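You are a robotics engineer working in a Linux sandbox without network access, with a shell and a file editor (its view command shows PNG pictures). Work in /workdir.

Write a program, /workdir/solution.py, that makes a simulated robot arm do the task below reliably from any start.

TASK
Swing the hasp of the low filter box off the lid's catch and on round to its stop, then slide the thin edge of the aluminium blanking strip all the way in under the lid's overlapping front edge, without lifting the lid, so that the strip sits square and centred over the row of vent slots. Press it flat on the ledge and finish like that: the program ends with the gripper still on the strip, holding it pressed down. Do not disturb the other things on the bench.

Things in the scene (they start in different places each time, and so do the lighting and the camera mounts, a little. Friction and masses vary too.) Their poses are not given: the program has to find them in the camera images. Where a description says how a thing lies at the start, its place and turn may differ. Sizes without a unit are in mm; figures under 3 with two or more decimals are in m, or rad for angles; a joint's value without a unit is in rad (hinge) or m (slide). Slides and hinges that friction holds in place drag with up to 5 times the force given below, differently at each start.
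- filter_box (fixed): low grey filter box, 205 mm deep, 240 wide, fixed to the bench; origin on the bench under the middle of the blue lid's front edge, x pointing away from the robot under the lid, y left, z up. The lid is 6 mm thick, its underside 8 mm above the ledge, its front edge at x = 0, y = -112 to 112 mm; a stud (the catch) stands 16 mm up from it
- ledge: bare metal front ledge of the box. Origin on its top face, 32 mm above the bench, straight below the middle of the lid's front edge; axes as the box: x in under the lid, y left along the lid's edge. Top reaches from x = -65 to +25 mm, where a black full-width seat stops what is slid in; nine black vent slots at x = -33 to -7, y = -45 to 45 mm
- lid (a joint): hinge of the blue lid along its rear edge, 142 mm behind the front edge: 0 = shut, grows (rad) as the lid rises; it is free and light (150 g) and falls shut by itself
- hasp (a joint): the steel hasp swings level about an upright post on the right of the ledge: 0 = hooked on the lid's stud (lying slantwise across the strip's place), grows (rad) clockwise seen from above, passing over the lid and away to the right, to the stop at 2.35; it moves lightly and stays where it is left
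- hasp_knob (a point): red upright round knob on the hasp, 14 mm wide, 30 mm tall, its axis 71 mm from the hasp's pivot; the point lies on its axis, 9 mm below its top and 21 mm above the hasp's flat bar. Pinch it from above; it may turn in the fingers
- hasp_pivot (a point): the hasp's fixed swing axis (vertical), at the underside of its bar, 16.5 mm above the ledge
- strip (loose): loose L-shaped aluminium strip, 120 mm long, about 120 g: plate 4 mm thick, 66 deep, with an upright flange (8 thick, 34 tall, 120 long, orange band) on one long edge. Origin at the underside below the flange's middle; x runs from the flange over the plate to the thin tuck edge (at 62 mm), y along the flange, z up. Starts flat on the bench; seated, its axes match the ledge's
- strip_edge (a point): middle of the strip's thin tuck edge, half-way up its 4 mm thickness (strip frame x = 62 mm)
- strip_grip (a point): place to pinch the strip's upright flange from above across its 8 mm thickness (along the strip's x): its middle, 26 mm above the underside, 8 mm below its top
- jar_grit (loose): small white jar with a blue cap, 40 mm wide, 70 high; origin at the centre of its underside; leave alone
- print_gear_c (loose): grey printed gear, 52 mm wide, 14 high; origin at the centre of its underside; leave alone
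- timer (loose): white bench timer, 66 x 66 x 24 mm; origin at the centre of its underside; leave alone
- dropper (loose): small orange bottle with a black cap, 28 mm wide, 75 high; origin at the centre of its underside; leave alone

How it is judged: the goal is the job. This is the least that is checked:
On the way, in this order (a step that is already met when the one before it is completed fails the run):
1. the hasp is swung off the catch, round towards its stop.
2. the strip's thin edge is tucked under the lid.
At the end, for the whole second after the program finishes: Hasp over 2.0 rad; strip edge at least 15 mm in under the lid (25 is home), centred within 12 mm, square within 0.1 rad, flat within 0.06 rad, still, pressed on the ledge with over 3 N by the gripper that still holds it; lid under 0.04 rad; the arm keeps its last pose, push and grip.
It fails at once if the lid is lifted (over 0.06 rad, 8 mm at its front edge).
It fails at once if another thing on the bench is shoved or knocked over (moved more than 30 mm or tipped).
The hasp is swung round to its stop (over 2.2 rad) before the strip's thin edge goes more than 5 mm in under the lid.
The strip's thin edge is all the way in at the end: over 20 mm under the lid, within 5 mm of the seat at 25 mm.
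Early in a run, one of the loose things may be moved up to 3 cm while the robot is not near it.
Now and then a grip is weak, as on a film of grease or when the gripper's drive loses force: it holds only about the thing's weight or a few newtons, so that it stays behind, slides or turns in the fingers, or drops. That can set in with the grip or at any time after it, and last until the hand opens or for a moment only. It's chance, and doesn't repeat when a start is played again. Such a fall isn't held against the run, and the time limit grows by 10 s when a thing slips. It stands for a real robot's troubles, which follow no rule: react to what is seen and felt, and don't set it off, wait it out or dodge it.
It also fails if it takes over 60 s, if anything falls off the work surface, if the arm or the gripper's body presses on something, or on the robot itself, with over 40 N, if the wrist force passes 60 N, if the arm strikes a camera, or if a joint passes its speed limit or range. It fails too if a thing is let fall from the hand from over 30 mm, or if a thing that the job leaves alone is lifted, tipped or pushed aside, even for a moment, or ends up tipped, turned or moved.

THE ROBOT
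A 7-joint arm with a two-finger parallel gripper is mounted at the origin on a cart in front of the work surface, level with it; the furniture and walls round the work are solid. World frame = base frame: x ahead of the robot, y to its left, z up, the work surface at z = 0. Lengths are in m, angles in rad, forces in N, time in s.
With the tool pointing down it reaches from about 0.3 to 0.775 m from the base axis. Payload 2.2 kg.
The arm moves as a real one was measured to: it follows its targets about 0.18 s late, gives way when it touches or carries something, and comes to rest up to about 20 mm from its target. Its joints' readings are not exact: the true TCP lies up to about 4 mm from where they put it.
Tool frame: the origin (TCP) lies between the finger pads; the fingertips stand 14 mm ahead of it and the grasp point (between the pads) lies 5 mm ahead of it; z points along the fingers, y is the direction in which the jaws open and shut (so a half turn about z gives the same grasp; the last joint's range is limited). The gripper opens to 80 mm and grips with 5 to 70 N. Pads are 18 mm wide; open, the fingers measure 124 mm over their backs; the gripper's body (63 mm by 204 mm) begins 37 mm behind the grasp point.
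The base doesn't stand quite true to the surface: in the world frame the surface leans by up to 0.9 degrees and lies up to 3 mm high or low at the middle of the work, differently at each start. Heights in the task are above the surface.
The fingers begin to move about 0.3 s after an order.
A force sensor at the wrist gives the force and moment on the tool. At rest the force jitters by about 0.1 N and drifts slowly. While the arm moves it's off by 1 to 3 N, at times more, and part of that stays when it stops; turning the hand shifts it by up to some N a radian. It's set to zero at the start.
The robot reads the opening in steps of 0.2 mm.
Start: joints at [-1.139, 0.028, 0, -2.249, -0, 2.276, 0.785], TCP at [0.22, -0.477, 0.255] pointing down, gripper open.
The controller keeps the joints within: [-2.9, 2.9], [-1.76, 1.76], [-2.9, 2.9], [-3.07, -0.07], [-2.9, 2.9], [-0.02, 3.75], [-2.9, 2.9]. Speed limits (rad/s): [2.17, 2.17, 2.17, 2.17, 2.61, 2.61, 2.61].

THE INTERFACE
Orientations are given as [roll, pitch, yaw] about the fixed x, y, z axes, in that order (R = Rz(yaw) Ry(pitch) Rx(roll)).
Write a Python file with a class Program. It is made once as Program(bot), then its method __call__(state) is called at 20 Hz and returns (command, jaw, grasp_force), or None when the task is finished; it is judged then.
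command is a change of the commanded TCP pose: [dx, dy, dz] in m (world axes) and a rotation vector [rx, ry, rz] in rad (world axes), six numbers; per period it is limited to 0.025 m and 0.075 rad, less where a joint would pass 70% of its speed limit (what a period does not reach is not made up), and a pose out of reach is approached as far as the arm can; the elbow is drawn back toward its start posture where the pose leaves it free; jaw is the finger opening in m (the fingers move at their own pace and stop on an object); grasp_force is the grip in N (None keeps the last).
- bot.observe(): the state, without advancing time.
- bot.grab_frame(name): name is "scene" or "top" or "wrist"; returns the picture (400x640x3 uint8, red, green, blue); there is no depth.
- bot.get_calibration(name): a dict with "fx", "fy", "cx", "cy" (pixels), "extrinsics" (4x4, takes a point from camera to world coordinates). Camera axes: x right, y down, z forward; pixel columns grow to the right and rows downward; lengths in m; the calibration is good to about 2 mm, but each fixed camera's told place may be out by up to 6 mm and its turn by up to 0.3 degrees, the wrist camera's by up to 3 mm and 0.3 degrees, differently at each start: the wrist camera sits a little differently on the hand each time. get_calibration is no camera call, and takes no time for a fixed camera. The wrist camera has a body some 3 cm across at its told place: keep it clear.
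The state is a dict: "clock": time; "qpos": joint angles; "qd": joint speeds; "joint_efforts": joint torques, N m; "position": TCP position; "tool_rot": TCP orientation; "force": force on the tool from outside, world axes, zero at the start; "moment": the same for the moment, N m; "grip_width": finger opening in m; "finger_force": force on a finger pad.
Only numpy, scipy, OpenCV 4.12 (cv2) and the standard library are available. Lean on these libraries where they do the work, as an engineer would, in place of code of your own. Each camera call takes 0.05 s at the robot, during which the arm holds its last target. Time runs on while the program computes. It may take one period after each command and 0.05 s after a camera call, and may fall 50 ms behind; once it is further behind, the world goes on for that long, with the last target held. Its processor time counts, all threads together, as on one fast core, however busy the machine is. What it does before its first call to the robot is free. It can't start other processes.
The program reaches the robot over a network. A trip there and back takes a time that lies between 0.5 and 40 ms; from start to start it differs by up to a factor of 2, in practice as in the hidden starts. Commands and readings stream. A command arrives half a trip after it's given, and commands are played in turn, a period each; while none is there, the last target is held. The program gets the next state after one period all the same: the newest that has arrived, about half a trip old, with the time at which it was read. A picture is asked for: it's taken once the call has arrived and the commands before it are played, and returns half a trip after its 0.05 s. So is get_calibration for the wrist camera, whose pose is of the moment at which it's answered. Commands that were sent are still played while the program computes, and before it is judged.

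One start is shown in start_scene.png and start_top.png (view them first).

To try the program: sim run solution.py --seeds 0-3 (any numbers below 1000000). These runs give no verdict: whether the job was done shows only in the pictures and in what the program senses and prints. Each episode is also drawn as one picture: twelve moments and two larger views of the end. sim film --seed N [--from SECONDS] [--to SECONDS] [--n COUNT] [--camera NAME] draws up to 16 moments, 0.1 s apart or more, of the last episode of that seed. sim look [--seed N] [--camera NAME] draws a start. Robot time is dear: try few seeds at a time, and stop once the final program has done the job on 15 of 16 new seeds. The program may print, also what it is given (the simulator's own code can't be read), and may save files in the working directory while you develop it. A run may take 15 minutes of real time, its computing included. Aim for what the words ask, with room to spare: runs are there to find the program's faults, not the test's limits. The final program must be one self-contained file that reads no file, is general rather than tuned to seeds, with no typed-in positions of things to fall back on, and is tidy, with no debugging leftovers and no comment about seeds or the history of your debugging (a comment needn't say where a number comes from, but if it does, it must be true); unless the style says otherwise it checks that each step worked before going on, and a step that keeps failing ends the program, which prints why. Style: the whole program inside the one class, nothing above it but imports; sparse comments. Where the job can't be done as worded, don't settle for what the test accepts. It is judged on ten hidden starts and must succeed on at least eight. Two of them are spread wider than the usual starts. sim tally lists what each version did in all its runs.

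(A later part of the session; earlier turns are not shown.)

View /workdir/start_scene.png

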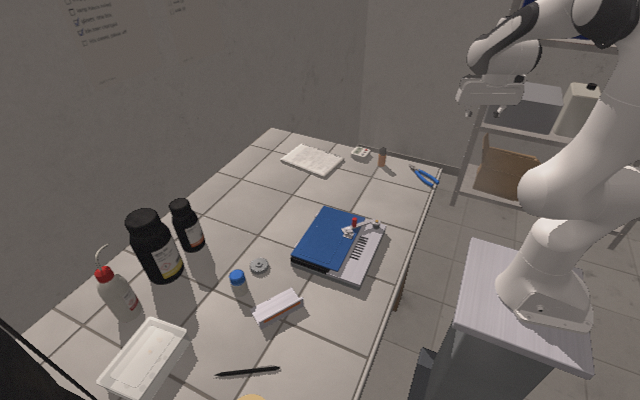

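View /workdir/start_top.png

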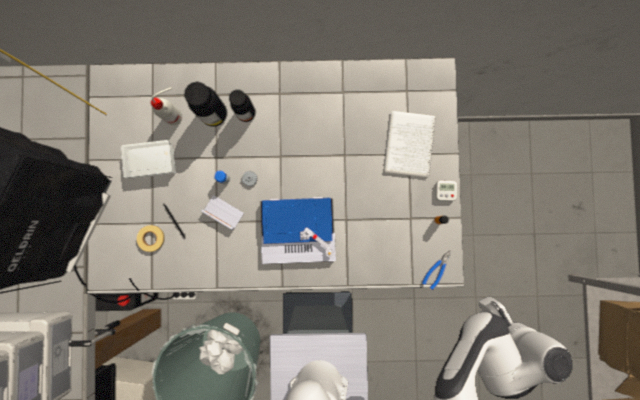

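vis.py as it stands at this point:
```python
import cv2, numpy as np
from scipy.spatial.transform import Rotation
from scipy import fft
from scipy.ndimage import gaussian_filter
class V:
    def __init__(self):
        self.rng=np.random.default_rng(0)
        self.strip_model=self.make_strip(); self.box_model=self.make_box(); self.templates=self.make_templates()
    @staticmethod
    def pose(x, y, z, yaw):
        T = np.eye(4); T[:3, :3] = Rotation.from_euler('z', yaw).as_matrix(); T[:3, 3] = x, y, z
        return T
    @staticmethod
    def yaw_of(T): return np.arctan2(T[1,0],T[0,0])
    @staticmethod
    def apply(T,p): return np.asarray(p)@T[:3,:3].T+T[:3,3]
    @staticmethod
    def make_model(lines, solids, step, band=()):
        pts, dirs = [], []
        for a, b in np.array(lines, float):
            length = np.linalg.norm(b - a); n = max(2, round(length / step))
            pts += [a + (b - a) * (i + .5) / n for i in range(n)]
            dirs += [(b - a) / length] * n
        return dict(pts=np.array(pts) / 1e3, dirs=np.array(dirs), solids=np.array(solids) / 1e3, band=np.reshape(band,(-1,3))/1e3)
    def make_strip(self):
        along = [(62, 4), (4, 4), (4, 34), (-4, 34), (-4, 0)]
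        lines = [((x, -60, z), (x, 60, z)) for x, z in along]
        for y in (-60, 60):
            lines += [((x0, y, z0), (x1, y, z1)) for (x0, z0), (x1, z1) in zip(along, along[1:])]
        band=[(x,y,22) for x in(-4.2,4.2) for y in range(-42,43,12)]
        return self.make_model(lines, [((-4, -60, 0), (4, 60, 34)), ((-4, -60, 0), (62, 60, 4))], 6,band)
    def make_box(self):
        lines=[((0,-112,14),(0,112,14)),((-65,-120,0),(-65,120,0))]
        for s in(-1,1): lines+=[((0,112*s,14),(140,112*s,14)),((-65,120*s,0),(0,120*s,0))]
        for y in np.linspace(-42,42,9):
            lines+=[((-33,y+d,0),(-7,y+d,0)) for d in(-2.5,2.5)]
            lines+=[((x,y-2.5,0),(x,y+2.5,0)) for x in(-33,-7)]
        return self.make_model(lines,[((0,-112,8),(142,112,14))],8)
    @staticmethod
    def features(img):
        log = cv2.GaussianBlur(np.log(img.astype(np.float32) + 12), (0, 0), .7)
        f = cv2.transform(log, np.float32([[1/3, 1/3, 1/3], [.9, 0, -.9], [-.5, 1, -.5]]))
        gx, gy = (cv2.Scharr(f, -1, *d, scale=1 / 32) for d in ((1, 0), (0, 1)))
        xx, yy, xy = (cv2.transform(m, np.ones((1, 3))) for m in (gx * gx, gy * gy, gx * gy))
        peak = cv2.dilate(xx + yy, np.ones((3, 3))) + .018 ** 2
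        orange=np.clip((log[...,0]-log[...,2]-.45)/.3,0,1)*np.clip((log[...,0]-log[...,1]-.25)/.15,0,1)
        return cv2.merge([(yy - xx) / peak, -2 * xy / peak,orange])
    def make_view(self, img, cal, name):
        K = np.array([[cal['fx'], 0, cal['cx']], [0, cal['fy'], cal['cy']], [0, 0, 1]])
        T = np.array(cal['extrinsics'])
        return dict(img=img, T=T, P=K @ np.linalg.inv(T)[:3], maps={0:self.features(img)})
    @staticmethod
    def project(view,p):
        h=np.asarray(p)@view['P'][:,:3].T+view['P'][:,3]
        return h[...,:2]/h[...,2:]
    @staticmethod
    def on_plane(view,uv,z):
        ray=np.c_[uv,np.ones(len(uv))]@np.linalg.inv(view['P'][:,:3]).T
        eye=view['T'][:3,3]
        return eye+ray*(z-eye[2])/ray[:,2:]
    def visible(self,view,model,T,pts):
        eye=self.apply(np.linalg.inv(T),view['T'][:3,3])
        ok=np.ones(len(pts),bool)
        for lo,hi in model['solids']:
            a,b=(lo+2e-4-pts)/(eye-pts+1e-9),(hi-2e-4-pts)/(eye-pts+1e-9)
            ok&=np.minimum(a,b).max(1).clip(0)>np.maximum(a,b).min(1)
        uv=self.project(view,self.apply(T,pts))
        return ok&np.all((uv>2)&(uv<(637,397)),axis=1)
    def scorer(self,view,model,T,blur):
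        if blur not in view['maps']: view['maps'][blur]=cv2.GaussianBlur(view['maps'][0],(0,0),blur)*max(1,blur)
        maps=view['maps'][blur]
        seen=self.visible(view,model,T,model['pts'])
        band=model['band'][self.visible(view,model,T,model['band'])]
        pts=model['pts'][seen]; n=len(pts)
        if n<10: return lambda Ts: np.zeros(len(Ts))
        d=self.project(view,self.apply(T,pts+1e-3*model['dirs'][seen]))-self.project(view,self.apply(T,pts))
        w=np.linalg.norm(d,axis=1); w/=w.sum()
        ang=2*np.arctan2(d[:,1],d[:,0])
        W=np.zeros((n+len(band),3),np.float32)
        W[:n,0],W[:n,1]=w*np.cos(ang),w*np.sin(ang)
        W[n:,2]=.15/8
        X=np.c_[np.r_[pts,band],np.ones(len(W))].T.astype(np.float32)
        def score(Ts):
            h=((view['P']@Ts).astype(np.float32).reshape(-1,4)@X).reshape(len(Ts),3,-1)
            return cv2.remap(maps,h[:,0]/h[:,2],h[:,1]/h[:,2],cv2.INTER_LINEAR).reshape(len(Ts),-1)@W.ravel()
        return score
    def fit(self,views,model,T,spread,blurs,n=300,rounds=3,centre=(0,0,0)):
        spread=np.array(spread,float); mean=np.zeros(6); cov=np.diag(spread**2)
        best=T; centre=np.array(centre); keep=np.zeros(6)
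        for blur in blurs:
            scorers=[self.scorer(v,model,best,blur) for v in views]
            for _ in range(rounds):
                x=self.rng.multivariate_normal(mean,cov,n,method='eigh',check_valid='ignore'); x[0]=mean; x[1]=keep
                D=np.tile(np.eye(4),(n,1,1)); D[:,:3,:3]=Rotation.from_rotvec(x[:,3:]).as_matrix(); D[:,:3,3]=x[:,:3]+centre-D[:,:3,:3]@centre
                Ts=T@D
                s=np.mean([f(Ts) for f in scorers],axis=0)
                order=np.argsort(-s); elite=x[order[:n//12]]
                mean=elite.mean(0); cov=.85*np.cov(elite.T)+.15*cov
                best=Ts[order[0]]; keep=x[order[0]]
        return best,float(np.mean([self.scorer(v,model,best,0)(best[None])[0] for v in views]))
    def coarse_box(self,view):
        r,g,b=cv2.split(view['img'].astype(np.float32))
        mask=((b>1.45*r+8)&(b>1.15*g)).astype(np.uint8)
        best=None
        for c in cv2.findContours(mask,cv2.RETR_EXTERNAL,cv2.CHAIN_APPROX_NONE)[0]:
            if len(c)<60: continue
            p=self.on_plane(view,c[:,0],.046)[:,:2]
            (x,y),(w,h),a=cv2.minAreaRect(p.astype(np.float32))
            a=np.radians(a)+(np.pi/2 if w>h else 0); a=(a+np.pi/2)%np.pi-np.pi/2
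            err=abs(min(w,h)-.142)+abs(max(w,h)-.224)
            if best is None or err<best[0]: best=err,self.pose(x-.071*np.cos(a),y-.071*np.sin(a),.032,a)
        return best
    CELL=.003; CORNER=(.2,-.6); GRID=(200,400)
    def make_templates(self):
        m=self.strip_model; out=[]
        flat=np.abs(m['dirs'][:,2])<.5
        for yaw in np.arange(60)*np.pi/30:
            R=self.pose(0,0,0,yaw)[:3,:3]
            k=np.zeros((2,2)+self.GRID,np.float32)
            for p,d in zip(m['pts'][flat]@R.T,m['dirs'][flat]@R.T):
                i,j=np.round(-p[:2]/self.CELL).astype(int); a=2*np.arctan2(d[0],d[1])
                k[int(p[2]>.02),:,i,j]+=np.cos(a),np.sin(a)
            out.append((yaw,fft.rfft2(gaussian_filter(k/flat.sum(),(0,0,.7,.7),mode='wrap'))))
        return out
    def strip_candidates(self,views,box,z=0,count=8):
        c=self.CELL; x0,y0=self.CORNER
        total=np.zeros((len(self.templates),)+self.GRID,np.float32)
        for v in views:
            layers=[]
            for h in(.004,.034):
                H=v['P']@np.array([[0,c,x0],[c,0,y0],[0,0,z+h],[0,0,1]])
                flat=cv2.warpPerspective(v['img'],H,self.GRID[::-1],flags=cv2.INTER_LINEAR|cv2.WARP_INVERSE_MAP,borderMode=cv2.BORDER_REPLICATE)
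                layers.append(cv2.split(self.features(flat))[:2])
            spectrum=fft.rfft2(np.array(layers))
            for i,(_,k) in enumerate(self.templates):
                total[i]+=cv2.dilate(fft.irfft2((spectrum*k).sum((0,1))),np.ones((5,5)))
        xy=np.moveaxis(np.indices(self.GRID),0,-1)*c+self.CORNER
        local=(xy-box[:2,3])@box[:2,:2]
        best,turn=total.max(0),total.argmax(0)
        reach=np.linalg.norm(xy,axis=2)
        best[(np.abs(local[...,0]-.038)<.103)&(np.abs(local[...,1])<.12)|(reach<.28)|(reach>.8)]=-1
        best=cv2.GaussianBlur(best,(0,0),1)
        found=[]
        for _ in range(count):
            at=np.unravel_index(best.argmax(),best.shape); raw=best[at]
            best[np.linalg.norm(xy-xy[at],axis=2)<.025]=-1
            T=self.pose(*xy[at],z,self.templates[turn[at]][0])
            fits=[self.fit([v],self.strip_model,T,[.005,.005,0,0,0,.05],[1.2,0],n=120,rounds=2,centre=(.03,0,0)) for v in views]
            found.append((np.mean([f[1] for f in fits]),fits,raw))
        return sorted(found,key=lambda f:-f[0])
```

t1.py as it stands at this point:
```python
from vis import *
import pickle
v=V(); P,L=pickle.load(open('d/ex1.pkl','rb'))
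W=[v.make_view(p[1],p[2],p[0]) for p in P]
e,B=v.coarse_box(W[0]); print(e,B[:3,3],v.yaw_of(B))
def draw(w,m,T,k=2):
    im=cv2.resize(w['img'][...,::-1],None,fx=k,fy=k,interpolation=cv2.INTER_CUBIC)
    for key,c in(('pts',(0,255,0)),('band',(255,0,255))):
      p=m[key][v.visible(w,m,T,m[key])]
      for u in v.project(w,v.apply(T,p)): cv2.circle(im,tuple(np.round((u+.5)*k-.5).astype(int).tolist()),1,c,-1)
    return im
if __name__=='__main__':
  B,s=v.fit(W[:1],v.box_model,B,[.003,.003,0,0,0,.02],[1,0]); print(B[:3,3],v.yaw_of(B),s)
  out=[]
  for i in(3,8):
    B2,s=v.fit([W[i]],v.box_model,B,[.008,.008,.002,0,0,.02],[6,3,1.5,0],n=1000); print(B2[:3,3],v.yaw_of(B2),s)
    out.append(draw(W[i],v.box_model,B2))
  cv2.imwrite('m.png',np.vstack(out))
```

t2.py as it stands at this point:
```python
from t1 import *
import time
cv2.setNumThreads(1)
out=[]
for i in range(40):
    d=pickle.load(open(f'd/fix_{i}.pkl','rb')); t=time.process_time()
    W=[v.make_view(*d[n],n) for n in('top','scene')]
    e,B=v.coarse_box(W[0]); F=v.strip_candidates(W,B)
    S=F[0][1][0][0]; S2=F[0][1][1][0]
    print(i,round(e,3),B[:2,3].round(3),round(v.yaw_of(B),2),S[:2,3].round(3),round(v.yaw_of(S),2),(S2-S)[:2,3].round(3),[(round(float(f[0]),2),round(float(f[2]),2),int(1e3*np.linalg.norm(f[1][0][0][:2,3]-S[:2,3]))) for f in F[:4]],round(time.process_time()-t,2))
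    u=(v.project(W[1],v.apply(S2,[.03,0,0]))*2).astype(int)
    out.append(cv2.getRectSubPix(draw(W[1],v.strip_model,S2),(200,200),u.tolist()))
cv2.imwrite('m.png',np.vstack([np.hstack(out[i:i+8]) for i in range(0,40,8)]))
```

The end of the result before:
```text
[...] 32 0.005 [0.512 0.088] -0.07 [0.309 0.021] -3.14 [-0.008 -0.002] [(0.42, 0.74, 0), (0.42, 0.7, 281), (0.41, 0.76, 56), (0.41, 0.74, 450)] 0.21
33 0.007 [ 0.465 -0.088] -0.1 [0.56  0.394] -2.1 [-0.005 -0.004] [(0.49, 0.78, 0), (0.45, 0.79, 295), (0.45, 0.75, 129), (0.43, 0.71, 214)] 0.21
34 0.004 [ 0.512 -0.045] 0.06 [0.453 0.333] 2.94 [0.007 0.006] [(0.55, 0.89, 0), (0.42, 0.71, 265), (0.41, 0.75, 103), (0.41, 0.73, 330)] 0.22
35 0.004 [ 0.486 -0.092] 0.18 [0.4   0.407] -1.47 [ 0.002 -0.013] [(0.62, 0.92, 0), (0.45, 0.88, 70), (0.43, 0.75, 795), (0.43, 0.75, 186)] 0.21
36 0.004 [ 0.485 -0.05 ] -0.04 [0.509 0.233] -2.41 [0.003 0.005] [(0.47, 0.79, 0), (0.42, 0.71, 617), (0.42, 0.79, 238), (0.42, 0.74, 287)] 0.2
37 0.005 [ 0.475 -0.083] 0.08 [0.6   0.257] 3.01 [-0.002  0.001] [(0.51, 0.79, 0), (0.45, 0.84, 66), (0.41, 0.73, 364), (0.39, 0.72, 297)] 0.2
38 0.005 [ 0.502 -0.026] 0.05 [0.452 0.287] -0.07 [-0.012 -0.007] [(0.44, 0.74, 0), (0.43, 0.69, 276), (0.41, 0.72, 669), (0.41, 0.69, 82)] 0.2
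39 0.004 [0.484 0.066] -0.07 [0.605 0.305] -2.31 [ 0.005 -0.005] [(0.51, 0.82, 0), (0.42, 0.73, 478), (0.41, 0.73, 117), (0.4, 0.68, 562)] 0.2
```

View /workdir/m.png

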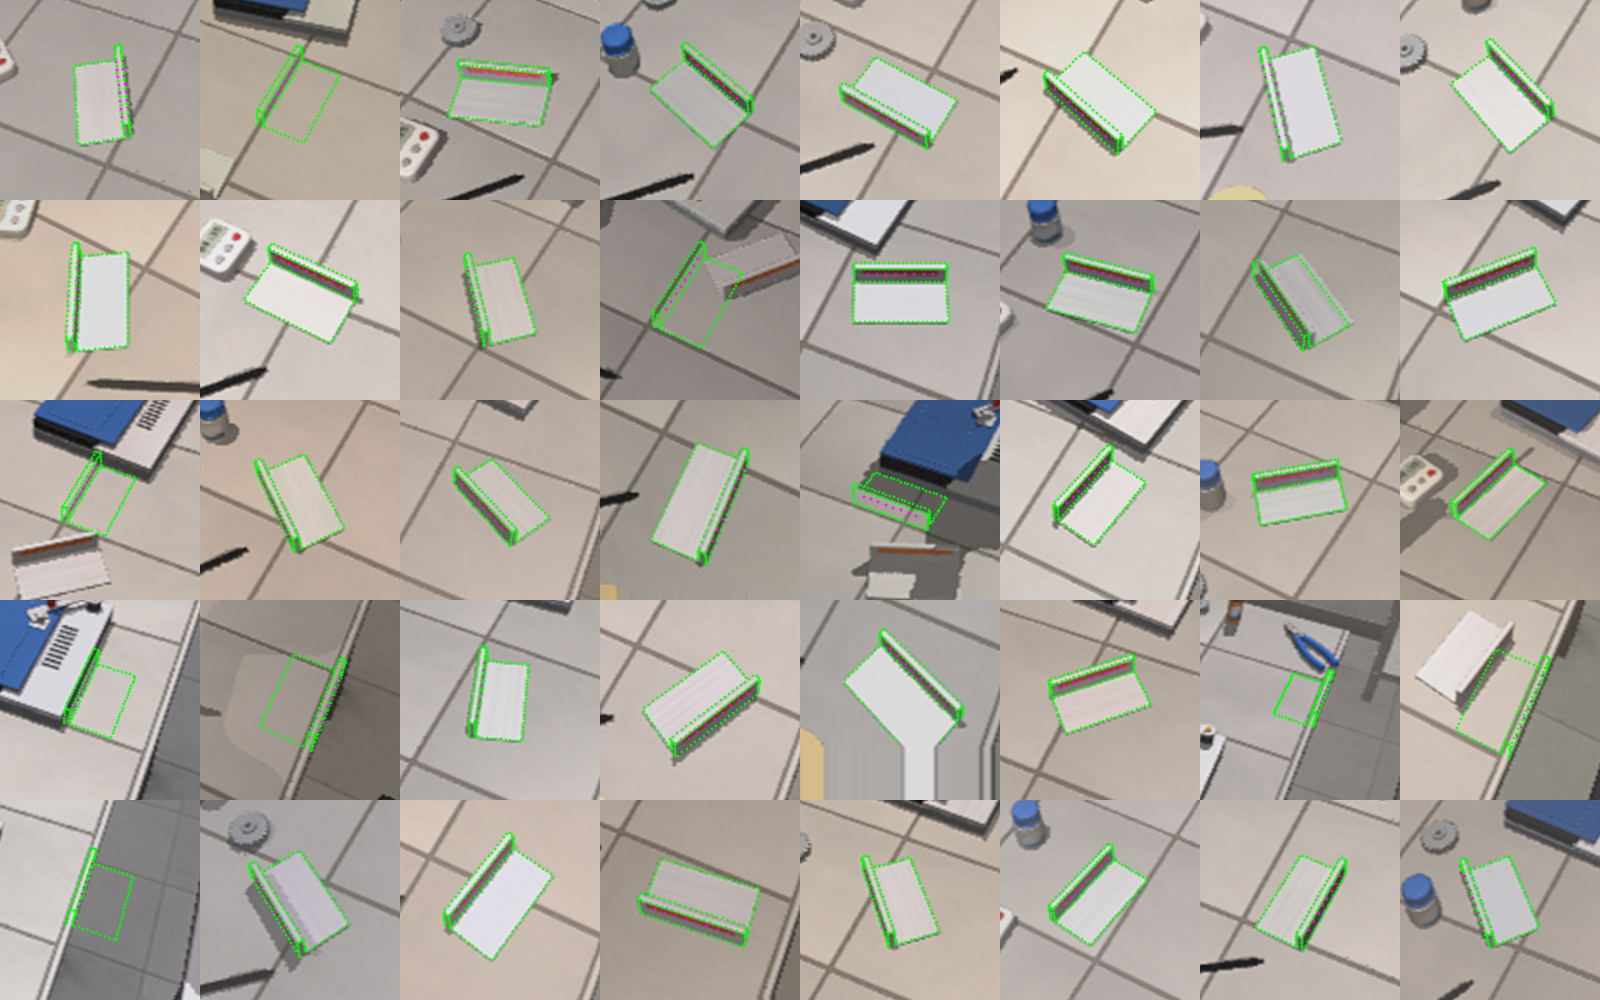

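```bash
cd /workdir; python3 - <<'E'
s=open('vis.py').read()
s=s.replace('''def make_model(lines, solids, step, band=()):
        pts, dirs = [], []
        for a, b in np.array(lines, float):''','''def make_model(lines, solids, step, band=(), gaps=()):
        pts, dirs, sign = [], [], []
        for k,(a, b) in enumerate(np.array(list(lines)+list(gaps), float)):''')
s=s.replace('''            dirs += [(b - a) / length] * n
''','''            dirs += [(b - a) / length] * n
            sign += [1 if k<len(lines) else -1]*n
''').replace("dirs=np.array(dirs),","dirs=np.array(dirs), sign=np.array(sign),")
s=s.replace('''        return self.make_model(lines, [((-4, -60, 0), (4, 60, 34)), ((-4, -60, 0), (62, 60, 4))], 6,band)''','''        gaps=[((x,68*s,z),(x,104*s,z)) for x,z in along for s in(-1,1)]+[((70,y,4),(100,y,4)) for y in(-60,60)]
        return self.make_model(lines, [((-4, -60, 0), (4, 60, 34)), ((-4, -60, 0), (62, 60, 4))], 6,band,gaps)''')
s=s.replace("w=np.linalg.norm(d,axis=1); w/=w.sum()","w=np.linalg.norm(d,axis=1)*model['sign'][seen]; w/=w[w>0].sum()+1e-9")
s=s.replace("for p,d in zip(m['pts'][flat]@R.T,m['dirs'][flat]@R.T):","for p,d,w in zip(m['pts'][flat]@R.T,m['dirs'][flat]@R.T,m['sign'][flat]):").replace("+=np.cos(a),np.sin(a)","+=w*np.cos(a),w*np.sin(a)")
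s=s.replace(".018 ** 2",".012 ** 2").replace("count=8","count=12").replace("W[n:,2]=.15/8","W[n:,2]=.2/8")
s=s.replace('''orange=np.clip((log[...,0]-log[...,2]-.45)/.3,0,1)*np.clip((log[...,0]-log[...,1]-.25)/.15,0,1)''','''red=log[...,0]-(log[...,1]+log[...,2])/2
        orange=np.clip((red-np.median(red[::8,::8])-.08)/.25,0,1)*(log[...,1]>log[...,2])''')
open('vis.py','w').write(s)
E
sed -i "s/(('pts',(0,255,0))/(('pts',(0,255,0))/; s/p=m\[key\]\[v.visible(w,m,T,m\[key\])\]/p=m[key][m['sign']>0] if key=='pts' else m[key]; p=p[v.visible(w,m,T,p)]/" t1.py
OMP_NUM_THREADS=1 python3 t2.py
```

View /workdir/m.png

```text
0.004878627538681013 [ 0.54345248 -0.10789259  0.032     ] -0.19514845519773605
0 0.005 [ 0.543 -0.108] -0.2 [0.557 0.245] 0.54 [-0.008 -0.007] [(0.48, 0.47, 0), (0.41, 0.47, 380), (0.41, 0.42, 61), (0.36, 0.39, 376)] 0.31
1 0.006 [ 0.56  -0.033] 0.18 [0.587 0.376] -1.51 [ 0.004 -0.005] [(0.5, 0.49, 0), (0.4, 0.36, 7), (0.36, 0.4, 391), (0.34, 0.36, 819)] 0.26
2 0.007 [ 0.56  -0.031] -0.17 [0.648 0.264] 1.87 [-0.008  0.003] [(0.56, 0.51, 0), (0.46, 0.35, 14), (0.4, 0.35, 8), (0.36, 0.4, 61)] 0.24
3 0.004 [ 0.519 -0.096] 0.03 [0.578 0.296] 1.32 [0.002 0.007] [(0.54, 0.45, 0), (0.46, 0.49, 443), (0.43, 0.35, 448), (0.41, 0.35, 13)] 0.26
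4 0.005 [0.525 0.064] -0.17 [0.545 0.417] -1.64 [ 0.002 -0.003] [(0.66, 0.63, 0), (0.51, 0.41, 7), (0.47, 0.38, 12), (0.42, 0.44, 339)] 0.24
5 0.005 [0.544 0.065] -0.09 [0.496 0.374] -1.86 [ 0.005 -0.003] [(0.51, 0.48, 0), (0.39, 0.44, 139), (0.38, 0.47, 79), (0.38, 0.38, 8)] 0.25
6 0.004 [ 0.468 -0.137] -0.05 [0.5   0.411] -2.45 [0.011 0.005] [(0.47, 0.5, 0), (0.37, 0.39, 60), (0.37, 0.47, 808), (0.36, 0.38, 847)] 0.25
7 0.004 [ 0.537 -0.078] -0.11 [0.547 0.313] 1.2 [-0.003 -0.001] [(0.52, 0.45, 0), (0.42, 0.42, 445), (0.4, 0.49, 438), (0.35, 0.37, 155)] 0.24
8 0.005 [0.529 0.017] 0.11 [0.579 0.408] -2.56 [0.005 0.001] [(0.6, 0.57, 0), (0.44, 0.47, 359), (0.44, 0.37, 12), (0.42, 0.4, 11)] 0.24
9 0.004 [0.498 0.026] 0.11 [0.535 0.311] 1.52 [-0.011  0.003] [(0.62, 0.58, 0), (0.48, 0.53, 85), (0.47, 0.36, 11), (0.45, 0.41, 5)] 0.24
10 0.004 [ 0.567 -0.056] -0.14 [0.562 0.29 ] -2.38 [ 0.    -0.004] [(0.52, 0.53, 0), (0.41, 0.45, 256), (0.38, 0.4, 425), (0.38, 0.39, 259)] 0.24
11 0.006 [0.531 0.046] -0.19 [0.418 0.211] -0.69 [0.002 0.002] [(0.46, 0.41, 0), (0.41, 0.47, 104), (0.37, 0.41, 372), (0.36, 0.42, 314)] 0.23
12 0.004 [0.543 0.062] -0.13 [0.454 0.208] 1.94 [-0.003 -0.003] [(0.67, 0.59, 0), (0.57, 0.38, 0), (0.52, 0.4, 6), (0.42, 0.44, 64)] 0.23
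13 0.004 [ 0.566 -0.054] -0.1 [0.609 0.27 ] 1.71 [-0.007 -0.003] [(0.63, 0.59, 0), (0.51, 0.42, 3), (0.41, 0.36, 432), (0.41, 0.44, 424)] 0.24
14 0.004 [ 0.48  -0.128] 0.15 [0.457 0.265] -2.14 [ 0.005 -0.   ] [(0.52, 0.54, 0), (0.38, 0.39, 60), (0.35, 0.37, 665), (0.34, 0.39, 688)] 0.24
15 0.003 [0.482 0.027] -0.18 [0.489 0.272] 2.47 [-0.003 -0.004] [(0.54, 0.5, 0), (0.41, 0.36, 12), (0.4, 0.43, 60), (0.39, 0.39, 70)] 0.23
16 0.005 [ 0.5   -0.136] -0.07 [0.511 0.168] 2.27 [0.004 0.008] [(0.48, 0.43, 0), (0.47, 0.47, 306), (0.34, 0.35, 253), (0.31, 0.42, 116)] 0.22
17 0.004 [ 0.506 -0.131] -0.06 [0.55  0.326] -2.23 [ 0.011 -0.003] [(0.49, 0.48, 0), (0.48, 0.55, 457), (0.32, 0.45, 275), (0.31, 0.38, 783)] 0.24
18 0.006 [ 0.497 -0.079] -0.17 [0.447 0.216] -2.08 [-0.003 -0.004] [(0.61, 0.59, 0), (0.45, 0.39, 7), (0.42, 0.37, 8), (0.41, 0.43, 316)] 0.25
19 0.005 [0.582 0.018] -0.18 [0.427 0.394] 0.06 [-0.011 -0.007] [(0.54, 0.49, 0), (0.38, 0.37, 14), (0.36, 0.41, 59), (0.31, 0.36, 493)] 0.24
20 0.006 [ 0.461 -0.078] 0.02 [0.483 0.162] 1.96 [0.001 0.002] [(0.45, 0.37, 0), (0.39, 0.5, 91), (0.36, 0.43, 107), (0.33, 0.37, 210)] 0.24
21 0.005 [0.475 0.006] -0.17 [0.487 0.221] 2.94 [-0.006 -0.011] [(0.62, 0.57, 0), (0.49, 0.39, 16), (0.42, 0.42, 9), (0.41, 0.5, 66)] 0.24
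22 0.005 [ 0.494 -0.168] 0.06 [0.622 0.173] 2.27 [-0.008  0.007] [(0.61, 0.53, 0), (0.41, 0.4, 61), (0.37, 0.39, 375), (0.34, 0.4, 362)] 0.23
23 0.006 [ 0.521 -0.058] -0.16 [0.636 0.174] 3.01 [-0.013  0.003] [(0.56, 0.53, 0), (0.47, 0.52, 369), (0.42, 0.44, 65), (0.41, 0.42, 37)] 0.24
24 0.006 [0.482 0.017] 0.0 [0.549 0.28 ] -0.12 [ 0.004 -0.007] [(0.54, 0.45, 0), (0.4, 0.41, 676), (0.4, 0.38, 613), (0.39, 0.48, 670)] 0.23
25 0.004 [ 0.545 -0.121] -0.05 [0.504 0.263] 1.92 [-0.002  0.002] [(0.44, 0.38, 0), (0.38, 0.46, 585), (0.35, 0.36, 386), (0.35, 0.41, 521)] 0.27
26 0.003 [ 0.505 -0.079] 0.08 [ 0.371 -0.094] -1.57 [ 0.005 -0.   ] [(0.5, 0.52, 0), (0.49, 0.5, 336), (0.46, 0.46, 304), (0.36, 0.36, 346)] 0.23
27 0.005 [ 0.508 -0.165] -0.06 [0.403 0.377] -0.47 [-0.001  0.005] [(0.52, 0.49, 0), (0.47, 0.45, 481), (0.36, 0.35, 780), (0.31, 0.45, 376)] 0.25
28 0.004 [ 0.544 -0.062] -0.18 [0.395 0.412] 1.22 [-0.002 -0.   ] [(0.68, 0.64, 0), (0.58, 0.45, 7), (0.48, 0.42, 10), (0.45, 0.53, 505)] 0.26
29 0.006 [ 0.494 -0.05 ] -0.09 [0.512 0.189] 2.32 [ 0.011 -0.005] [(0.58, 0.5, 0), (0.39, 0.42, 60), (0.35, 0.4, 320), (0.35, 0.34, 280)] 0.26
30 0.004 [0.467 0.048] 0.02 [0.497 0.332] 2.65 [0.006 0.01 ] [(0.48, 0.4, 0), (0.35, 0.48, 84), (0.34, 0.36, 221), (0.34, 0.38, 458)] 0.26
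31 0.001 [ 0.6   -0.109] 0.0 [0.377 0.246] -0.16 [-0.008 -0.007] [(0.6, 0.56, 0), (0.46, 0.45, 56), (0.42, 0.46, 12), (0.34, 0.44, 319)] 0.3
32 0.005 [0.512 0.088] -0.07 [0.387 0.125] -1.55 [-0.018  0.012] [(0.42, 0.46, 0), (0.36, 0.41, 212), (0.35, 0.4, 424), (0.33, 0.41, 540)] 0.29
33 0.007 [ 0.465 -0.088] -0.1 [0.561 0.393] -2.1 [-0.006 -0.003] [(0.52, 0.52, 0), (0.36, 0.38, 356), (0.35, 0.37, 440), (0.33, 0.42, 712)] 0.26
34 0.004 [ 0.512 -0.045] 0.06 [0.454 0.333] 2.94 [0.007 0.006] [(0.58, 0.58, 0), (0.46, 0.48, 444), (0.44, 0.37, 5), (0.44, 0.38, 442)] 0.25
35 0.004 [ 0.486 -0.092] 0.18 [0.399 0.406] -1.47 [ 0.002 -0.012] [(0.72, 0.66, 0), (0.59, 0.44, 1), (0.5, 0.44, 12), (0.41, 0.51, 67)] 0.25
36 0.004 [ 0.485 -0.05 ] -0.04 [0.509 0.233] -2.42 [0.002 0.004] [(0.48, 0.52, 0), (0.37, 0.42, 61), (0.36, 0.44, 235), (0.36, 0.4, 265)] 0.26
37 0.005 [ 0.475 -0.083] 0.08 [0.599 0.254] 2.99 [-0.001  0.003] [(0.59, 0.58, 0), (0.46, 0.42, 11), (0.42, 0.51, 65), (0.36, 0.4, 415)] 0.25
38 0.005 [ 0.502 -0.026] 0.05 [0.446 0.286] -0.01 [-0.006 -0.007] [(0.51, 0.5, 0), (0.51, 0.51, 386), (0.41, 0.38, 16), (0.4, 0.47, 77)] 0.24
39 0.004 [0.484 0.066] -0.07 [0.605 0.304] -2.31 [ 0.005 -0.005] [(0.53, 0.55, 0), (0.38, 0.37, 10), (0.36, 0.4, 147), (0.35, 0.42, 66)] 0.25
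```

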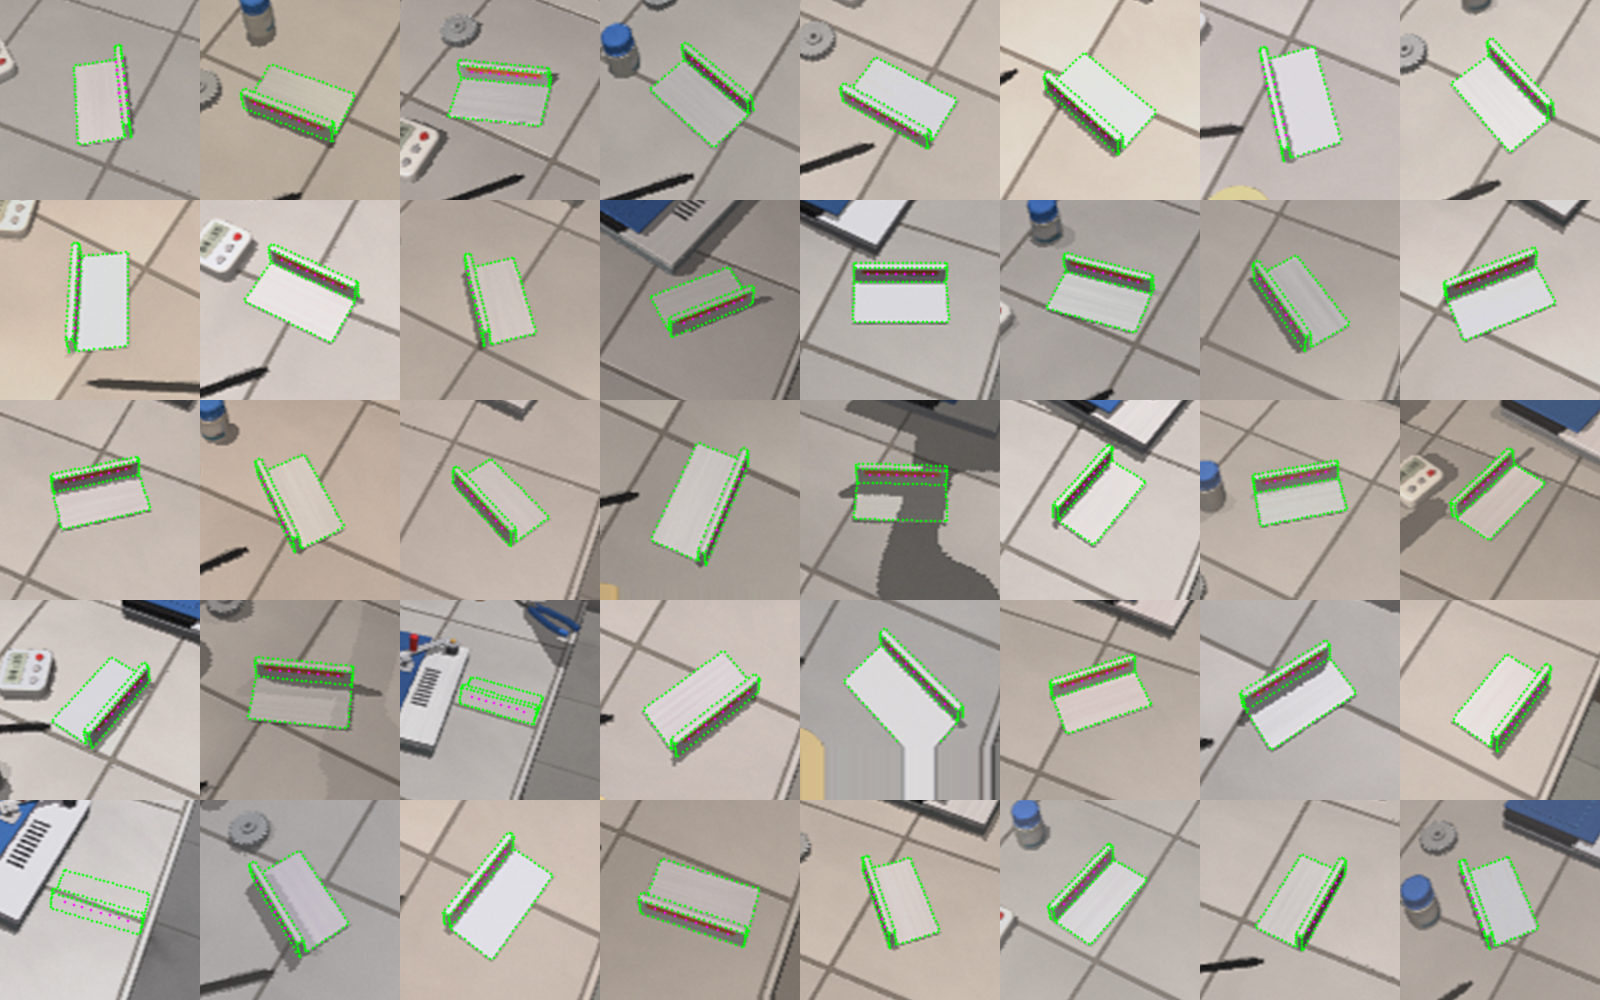

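```bash
cd /workdir; python3 - <<'E'
s=open('vis.py').read()
s=s.replace("pts, dirs, sign = [], [], []","pts, dirs, sign, line = [], [], [], []").replace("            sign += [","            line += [k]*n\n            sign += [").replace("sign=np.array(sign),","sign=np.array(sign), line=np.array(line),")
s=s.replace("    def coarse_box",'''    def support(self,view,model,T):
        seen=self.visible(view,model,T,model['pts'])&(model['sign']>0)
        if seen.sum()<10: return 0.
        pts=model['pts'][seen]
        uv=self.project(view,self.apply(T,pts)); d=self.project(view,self.apply(T,pts+1e-3*model['dirs'][seen]))-uv
        w=np.linalg.norm(d,axis=1); ang=2*np.arctan2(d[:,1],d[:,0]); nrm=d[:,::-1]*(1,-1)/w[:,None]
        at=(uv+np.array([-.8,0,.8])[:,None,None]*nrm).astype(np.float32)
        m=cv2.remap(view['maps'][0],at,None,cv2.INTER_LINEAR)
        r=(m[...,0]*np.cos(ang)+m[...,1]*np.sin(ang)).max(0)
        size=np.bincount(model['line'][seen],w); mean=np.bincount(model['line'][seen],w*r)/(size+1e-9)
        return np.exp(np.average(np.log(mean.clip(0)+.08),weights=np.sqrt(size)))
    def coarse_box''')
s=s.replace("found.append((np.mean([f[1] for f in fits]),fits,raw))","found.append((np.mean([f[1]+self.support(v,self.strip_model,f[0]) for v,f in zip(views,fits)])/2,fits,raw))").replace("count=12","count=20")
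open('vis.py','w').write(s)
E
sed -i 's/for f in F\[:4\]\]/for f in F[:1]+[f for f in F if np.linalg.norm(f[1][0][0][:2,3]-S[:2,3])>.02][:2]]/' t2.py
OMP_NUM_THREADS=1 python3 t2.py
```

```text
0.004878627538681013 [ 0.54345248 -0.10789259  0.032     ] -0.19514845519773605
0 0.005 [ 0.543 -0.108] -0.2 [0.557 0.245] 0.54 [-0.008 -0.007] [(0.5, 0.47, 0), (0.4, 0.42, 61), (0.34, 0.35, 493)] 0.31
1 0.006 [ 0.56  -0.033] 0.18 [0.587 0.376] -1.5 [ 0.004 -0.005] [(0.47, 0.49, 0), (0.38, 0.36, 821), (0.35, 0.34, 66)] 0.3
2 0.007 [ 0.56  -0.031] -0.17 [0.648 0.265] 1.88 [-0.008  0.003] [(0.53, 0.51, 0), (0.4, 0.4, 61), (0.33, 0.34, 194)] 0.33
3 0.004 [ 0.519 -0.096] 0.03 [0.578 0.297] 1.31 [0.001 0.007] [(0.54, 0.45, 0), (0.37, 0.4, 65), (0.37, 0.35, 447)] 0.35
4 0.005 [0.525 0.064] -0.17 [0.545 0.417] -1.64 [ 0.002 -0.003] [(0.6, 0.63, 0), (0.42, 0.43, 65), (0.37, 0.48, 158)] 0.31
5 0.005 [0.544 0.065] -0.09 [0.496 0.374] -1.86 [ 0.005 -0.004] [(0.5, 0.48, 0), (0.36, 0.47, 77), (0.34, 0.35, 802)] 0.29
6 0.004 [ 0.468 -0.137] -0.05 [0.5   0.412] -2.45 [0.011 0.005] [(0.52, 0.5, 0), (0.37, 0.39, 60), (0.37, 0.38, 804)] 0.3
7 0.004 [ 0.537 -0.078] -0.11 [0.548 0.313] 1.2 [-0.004 -0.001] [(0.51, 0.45, 0), (0.37, 0.42, 445), (0.33, 0.37, 152)] 0.31
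8 0.005 [0.529 0.017] 0.11 [0.579 0.409] -2.57 [0.005 0.001] [(0.6, 0.57, 0), (0.4, 0.45, 58), (0.35, 0.47, 356)] 0.31
9 0.004 [0.498 0.026] 0.11 [0.535 0.311] 1.52 [-0.011  0.003] [(0.57, 0.58, 0), (0.39, 0.53, 84), (0.36, 0.42, 89)] 0.29
10 0.004 [ 0.567 -0.056] -0.14 [0.562 0.289] -2.37 [ 0.    -0.004] [(0.55, 0.53, 0), (0.39, 0.41, 59), (0.38, 0.45, 257)] 0.29
11 0.006 [0.531 0.046] -0.19 [0.417 0.211] -0.67 [0.002 0.002] [(0.47, 0.41, 0), (0.37, 0.42, 314), (0.36, 0.33, 60)] 0.28
12 0.004 [0.543 0.062] -0.13 [0.453 0.209] 1.94 [-0.003 -0.003] [(0.65, 0.59, 0), (0.41, 0.44, 64), (0.35, 0.42, 307)] 0.28
13 0.004 [ 0.566 -0.054] -0.1 [0.609 0.27 ] 1.71 [-0.007 -0.003] [(0.59, 0.59, 0), (0.41, 0.45, 64), (0.36, 0.42, 219)] 0.28
14 0.004 [ 0.48  -0.128] 0.15 [0.456 0.265] -2.15 [ 0.005 -0.   ] [(0.53, 0.54, 0), (0.41, 0.34, 655), (0.4, 0.39, 60)] 0.29
15 0.003 [0.482 0.027] -0.18 [0.489 0.272] 2.47 [-0.003 -0.003] [(0.53, 0.5, 0), (0.39, 0.44, 193), (0.35, 0.39, 71)] 0.29
16 0.005 [ 0.5   -0.136] -0.07 [0.51  0.168] 2.27 [0.004 0.008] [(0.51, 0.43, 0), (0.44, 0.47, 306), (0.4, 0.34, 59)] 0.29
17 0.004 [ 0.506 -0.131] -0.06 [0.55  0.326] -2.23 [ 0.011 -0.003] [(0.52, 0.48, 0), (0.42, 0.55, 457), (0.35, 0.34, 578)] 0.28
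18 0.006 [ 0.497 -0.079] -0.17 [0.448 0.216] -2.08 [-0.003 -0.004] [(0.58, 0.59, 0), (0.39, 0.43, 316), (0.37, 0.41, 59)] 0.28
19 0.005 [0.582 0.018] -0.18 [0.428 0.394] 0.06 [-0.011 -0.006] [(0.54, 0.49, 0), (0.36, 0.41, 59), (0.34, 0.36, 79)] 0.28
20 0.006 [ 0.461 -0.078] 0.02 [0.484 0.162] 1.97 [0.001 0.002] [(0.47, 0.37, 0), (0.4, 0.43, 107), (0.4, 0.5, 91)] 0.28
21 0.005 [0.475 0.006] -0.17 [0.486 0.22 ] 2.93 [-0.005 -0.01 ] [(0.59, 0.57, 0), (0.38, 0.4, 545), (0.37, 0.5, 66)] 0.3
22 0.005 [ 0.494 -0.168] 0.06 [0.622 0.173] 2.27 [-0.008  0.006] [(0.58, 0.53, 0), (0.44, 0.4, 61), (0.38, 0.39, 375)] 0.3
23 0.006 [ 0.521 -0.058] -0.16 [0.632 0.177] 3.07 [-0.01  0.  ] [(0.56, 0.53, 0), (0.42, 0.52, 369), (0.4, 0.44, 61)] 0.29
24 0.006 [0.482 0.017] 0.0 [0.548 0.28 ] -0.12 [ 0.005 -0.007] [(0.52, 0.45, 0), (0.4, 0.38, 612), (0.4, 0.41, 677)] 0.3
25 0.004 [ 0.545 -0.121] -0.05 [0.505 0.263] 1.94 [-0.003  0.002] [(0.46, 0.38, 0), (0.42, 0.46, 585), (0.37, 0.34, 647)] 0.28
26 0.003 [ 0.505 -0.079] 0.08 [0.488 0.22 ] -2.86 [0.004 0.009] [(0.56, 0.5, 0), (0.43, 0.46, 55), (0.42, 0.52, 336)] 0.29
27 0.005 [ 0.508 -0.165] -0.06 [0.403 0.378] -0.48 [-0.001  0.005] [(0.5, 0.49, 0), (0.42, 0.45, 481), (0.33, 0.34, 723)] 0.3
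28 0.004 [ 0.544 -0.062] -0.18 [0.395 0.411] 1.22 [-0.002 -0.   ] [(0.63, 0.64, 0), (0.35, 0.44, 57), (0.35, 0.53, 504)] 0.35
29 0.006 [ 0.494 -0.05 ] -0.09 [0.512 0.188] 2.32 [ 0.011 -0.004] [(0.58, 0.5, 0), (0.4, 0.42, 60), (0.37, 0.4, 323)] 0.36
30 0.004 [0.467 0.048] 0.02 [0.497 0.332] 2.65 [0.006 0.01 ] [(0.48, 0.4, 0), (0.33, 0.48, 84), (0.33, 0.34, 260)] 0.32
31 0.001 [ 0.6   -0.109] 0.0 [0.378 0.246] -0.16 [-0.008 -0.006] [(0.59, 0.56, 0), (0.4, 0.45, 55), (0.34, 0.41, 70)] 0.32
32 0.005 [0.512 0.088] -0.07 [0.387 0.125] -1.57 [-0.016  0.016] [(0.4, 0.46, 0), (0.37, 0.41, 540), (0.33, 0.4, 423)] 0.34
33 0.007 [ 0.465 -0.088] -0.1 [0.561 0.393] -2.1 [-0.006 -0.003] [(0.53, 0.52, 0), (0.43, 0.38, 356), (0.36, 0.37, 440)] 0.29
34 0.004 [ 0.512 -0.045] 0.06 [0.453 0.333] 2.94 [0.007 0.006] [(0.59, 0.58, 0), (0.37, 0.48, 444), (0.37, 0.38, 442)] 0.29
35 0.004 [ 0.486 -0.092] 0.18 [0.399 0.406] -1.47 [ 0.002 -0.012] [(0.66, 0.66, 0), (0.43, 0.51, 70), (0.35, 0.35, 506)] 0.29
36 0.004 [ 0.485 -0.05 ] -0.04 [0.51  0.233] -2.41 [0.002 0.005] [(0.52, 0.52, 0), (0.4, 0.42, 61), (0.37, 0.35, 367)] 0.29
37 0.005 [ 0.475 -0.083] 0.08 [0.599 0.254] 3.0 [-0.001  0.004] [(0.58, 0.58, 0), (0.44, 0.51, 65), (0.37, 0.33, 68)] 0.3
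38 0.005 [ 0.502 -0.026] 0.05 [0.446 0.286] -0.02 [-0.006 -0.006] [(0.52, 0.5, 0), (0.47, 0.51, 386), (0.39, 0.39, 65)] 0.29
39 0.004 [0.484 0.066] -0.07 [0.605 0.305] -2.31 [ 0.005 -0.005] [(0.54, 0.55, 0), (0.38, 0.42, 66), (0.35, 0.35, 310)] 0.29
```

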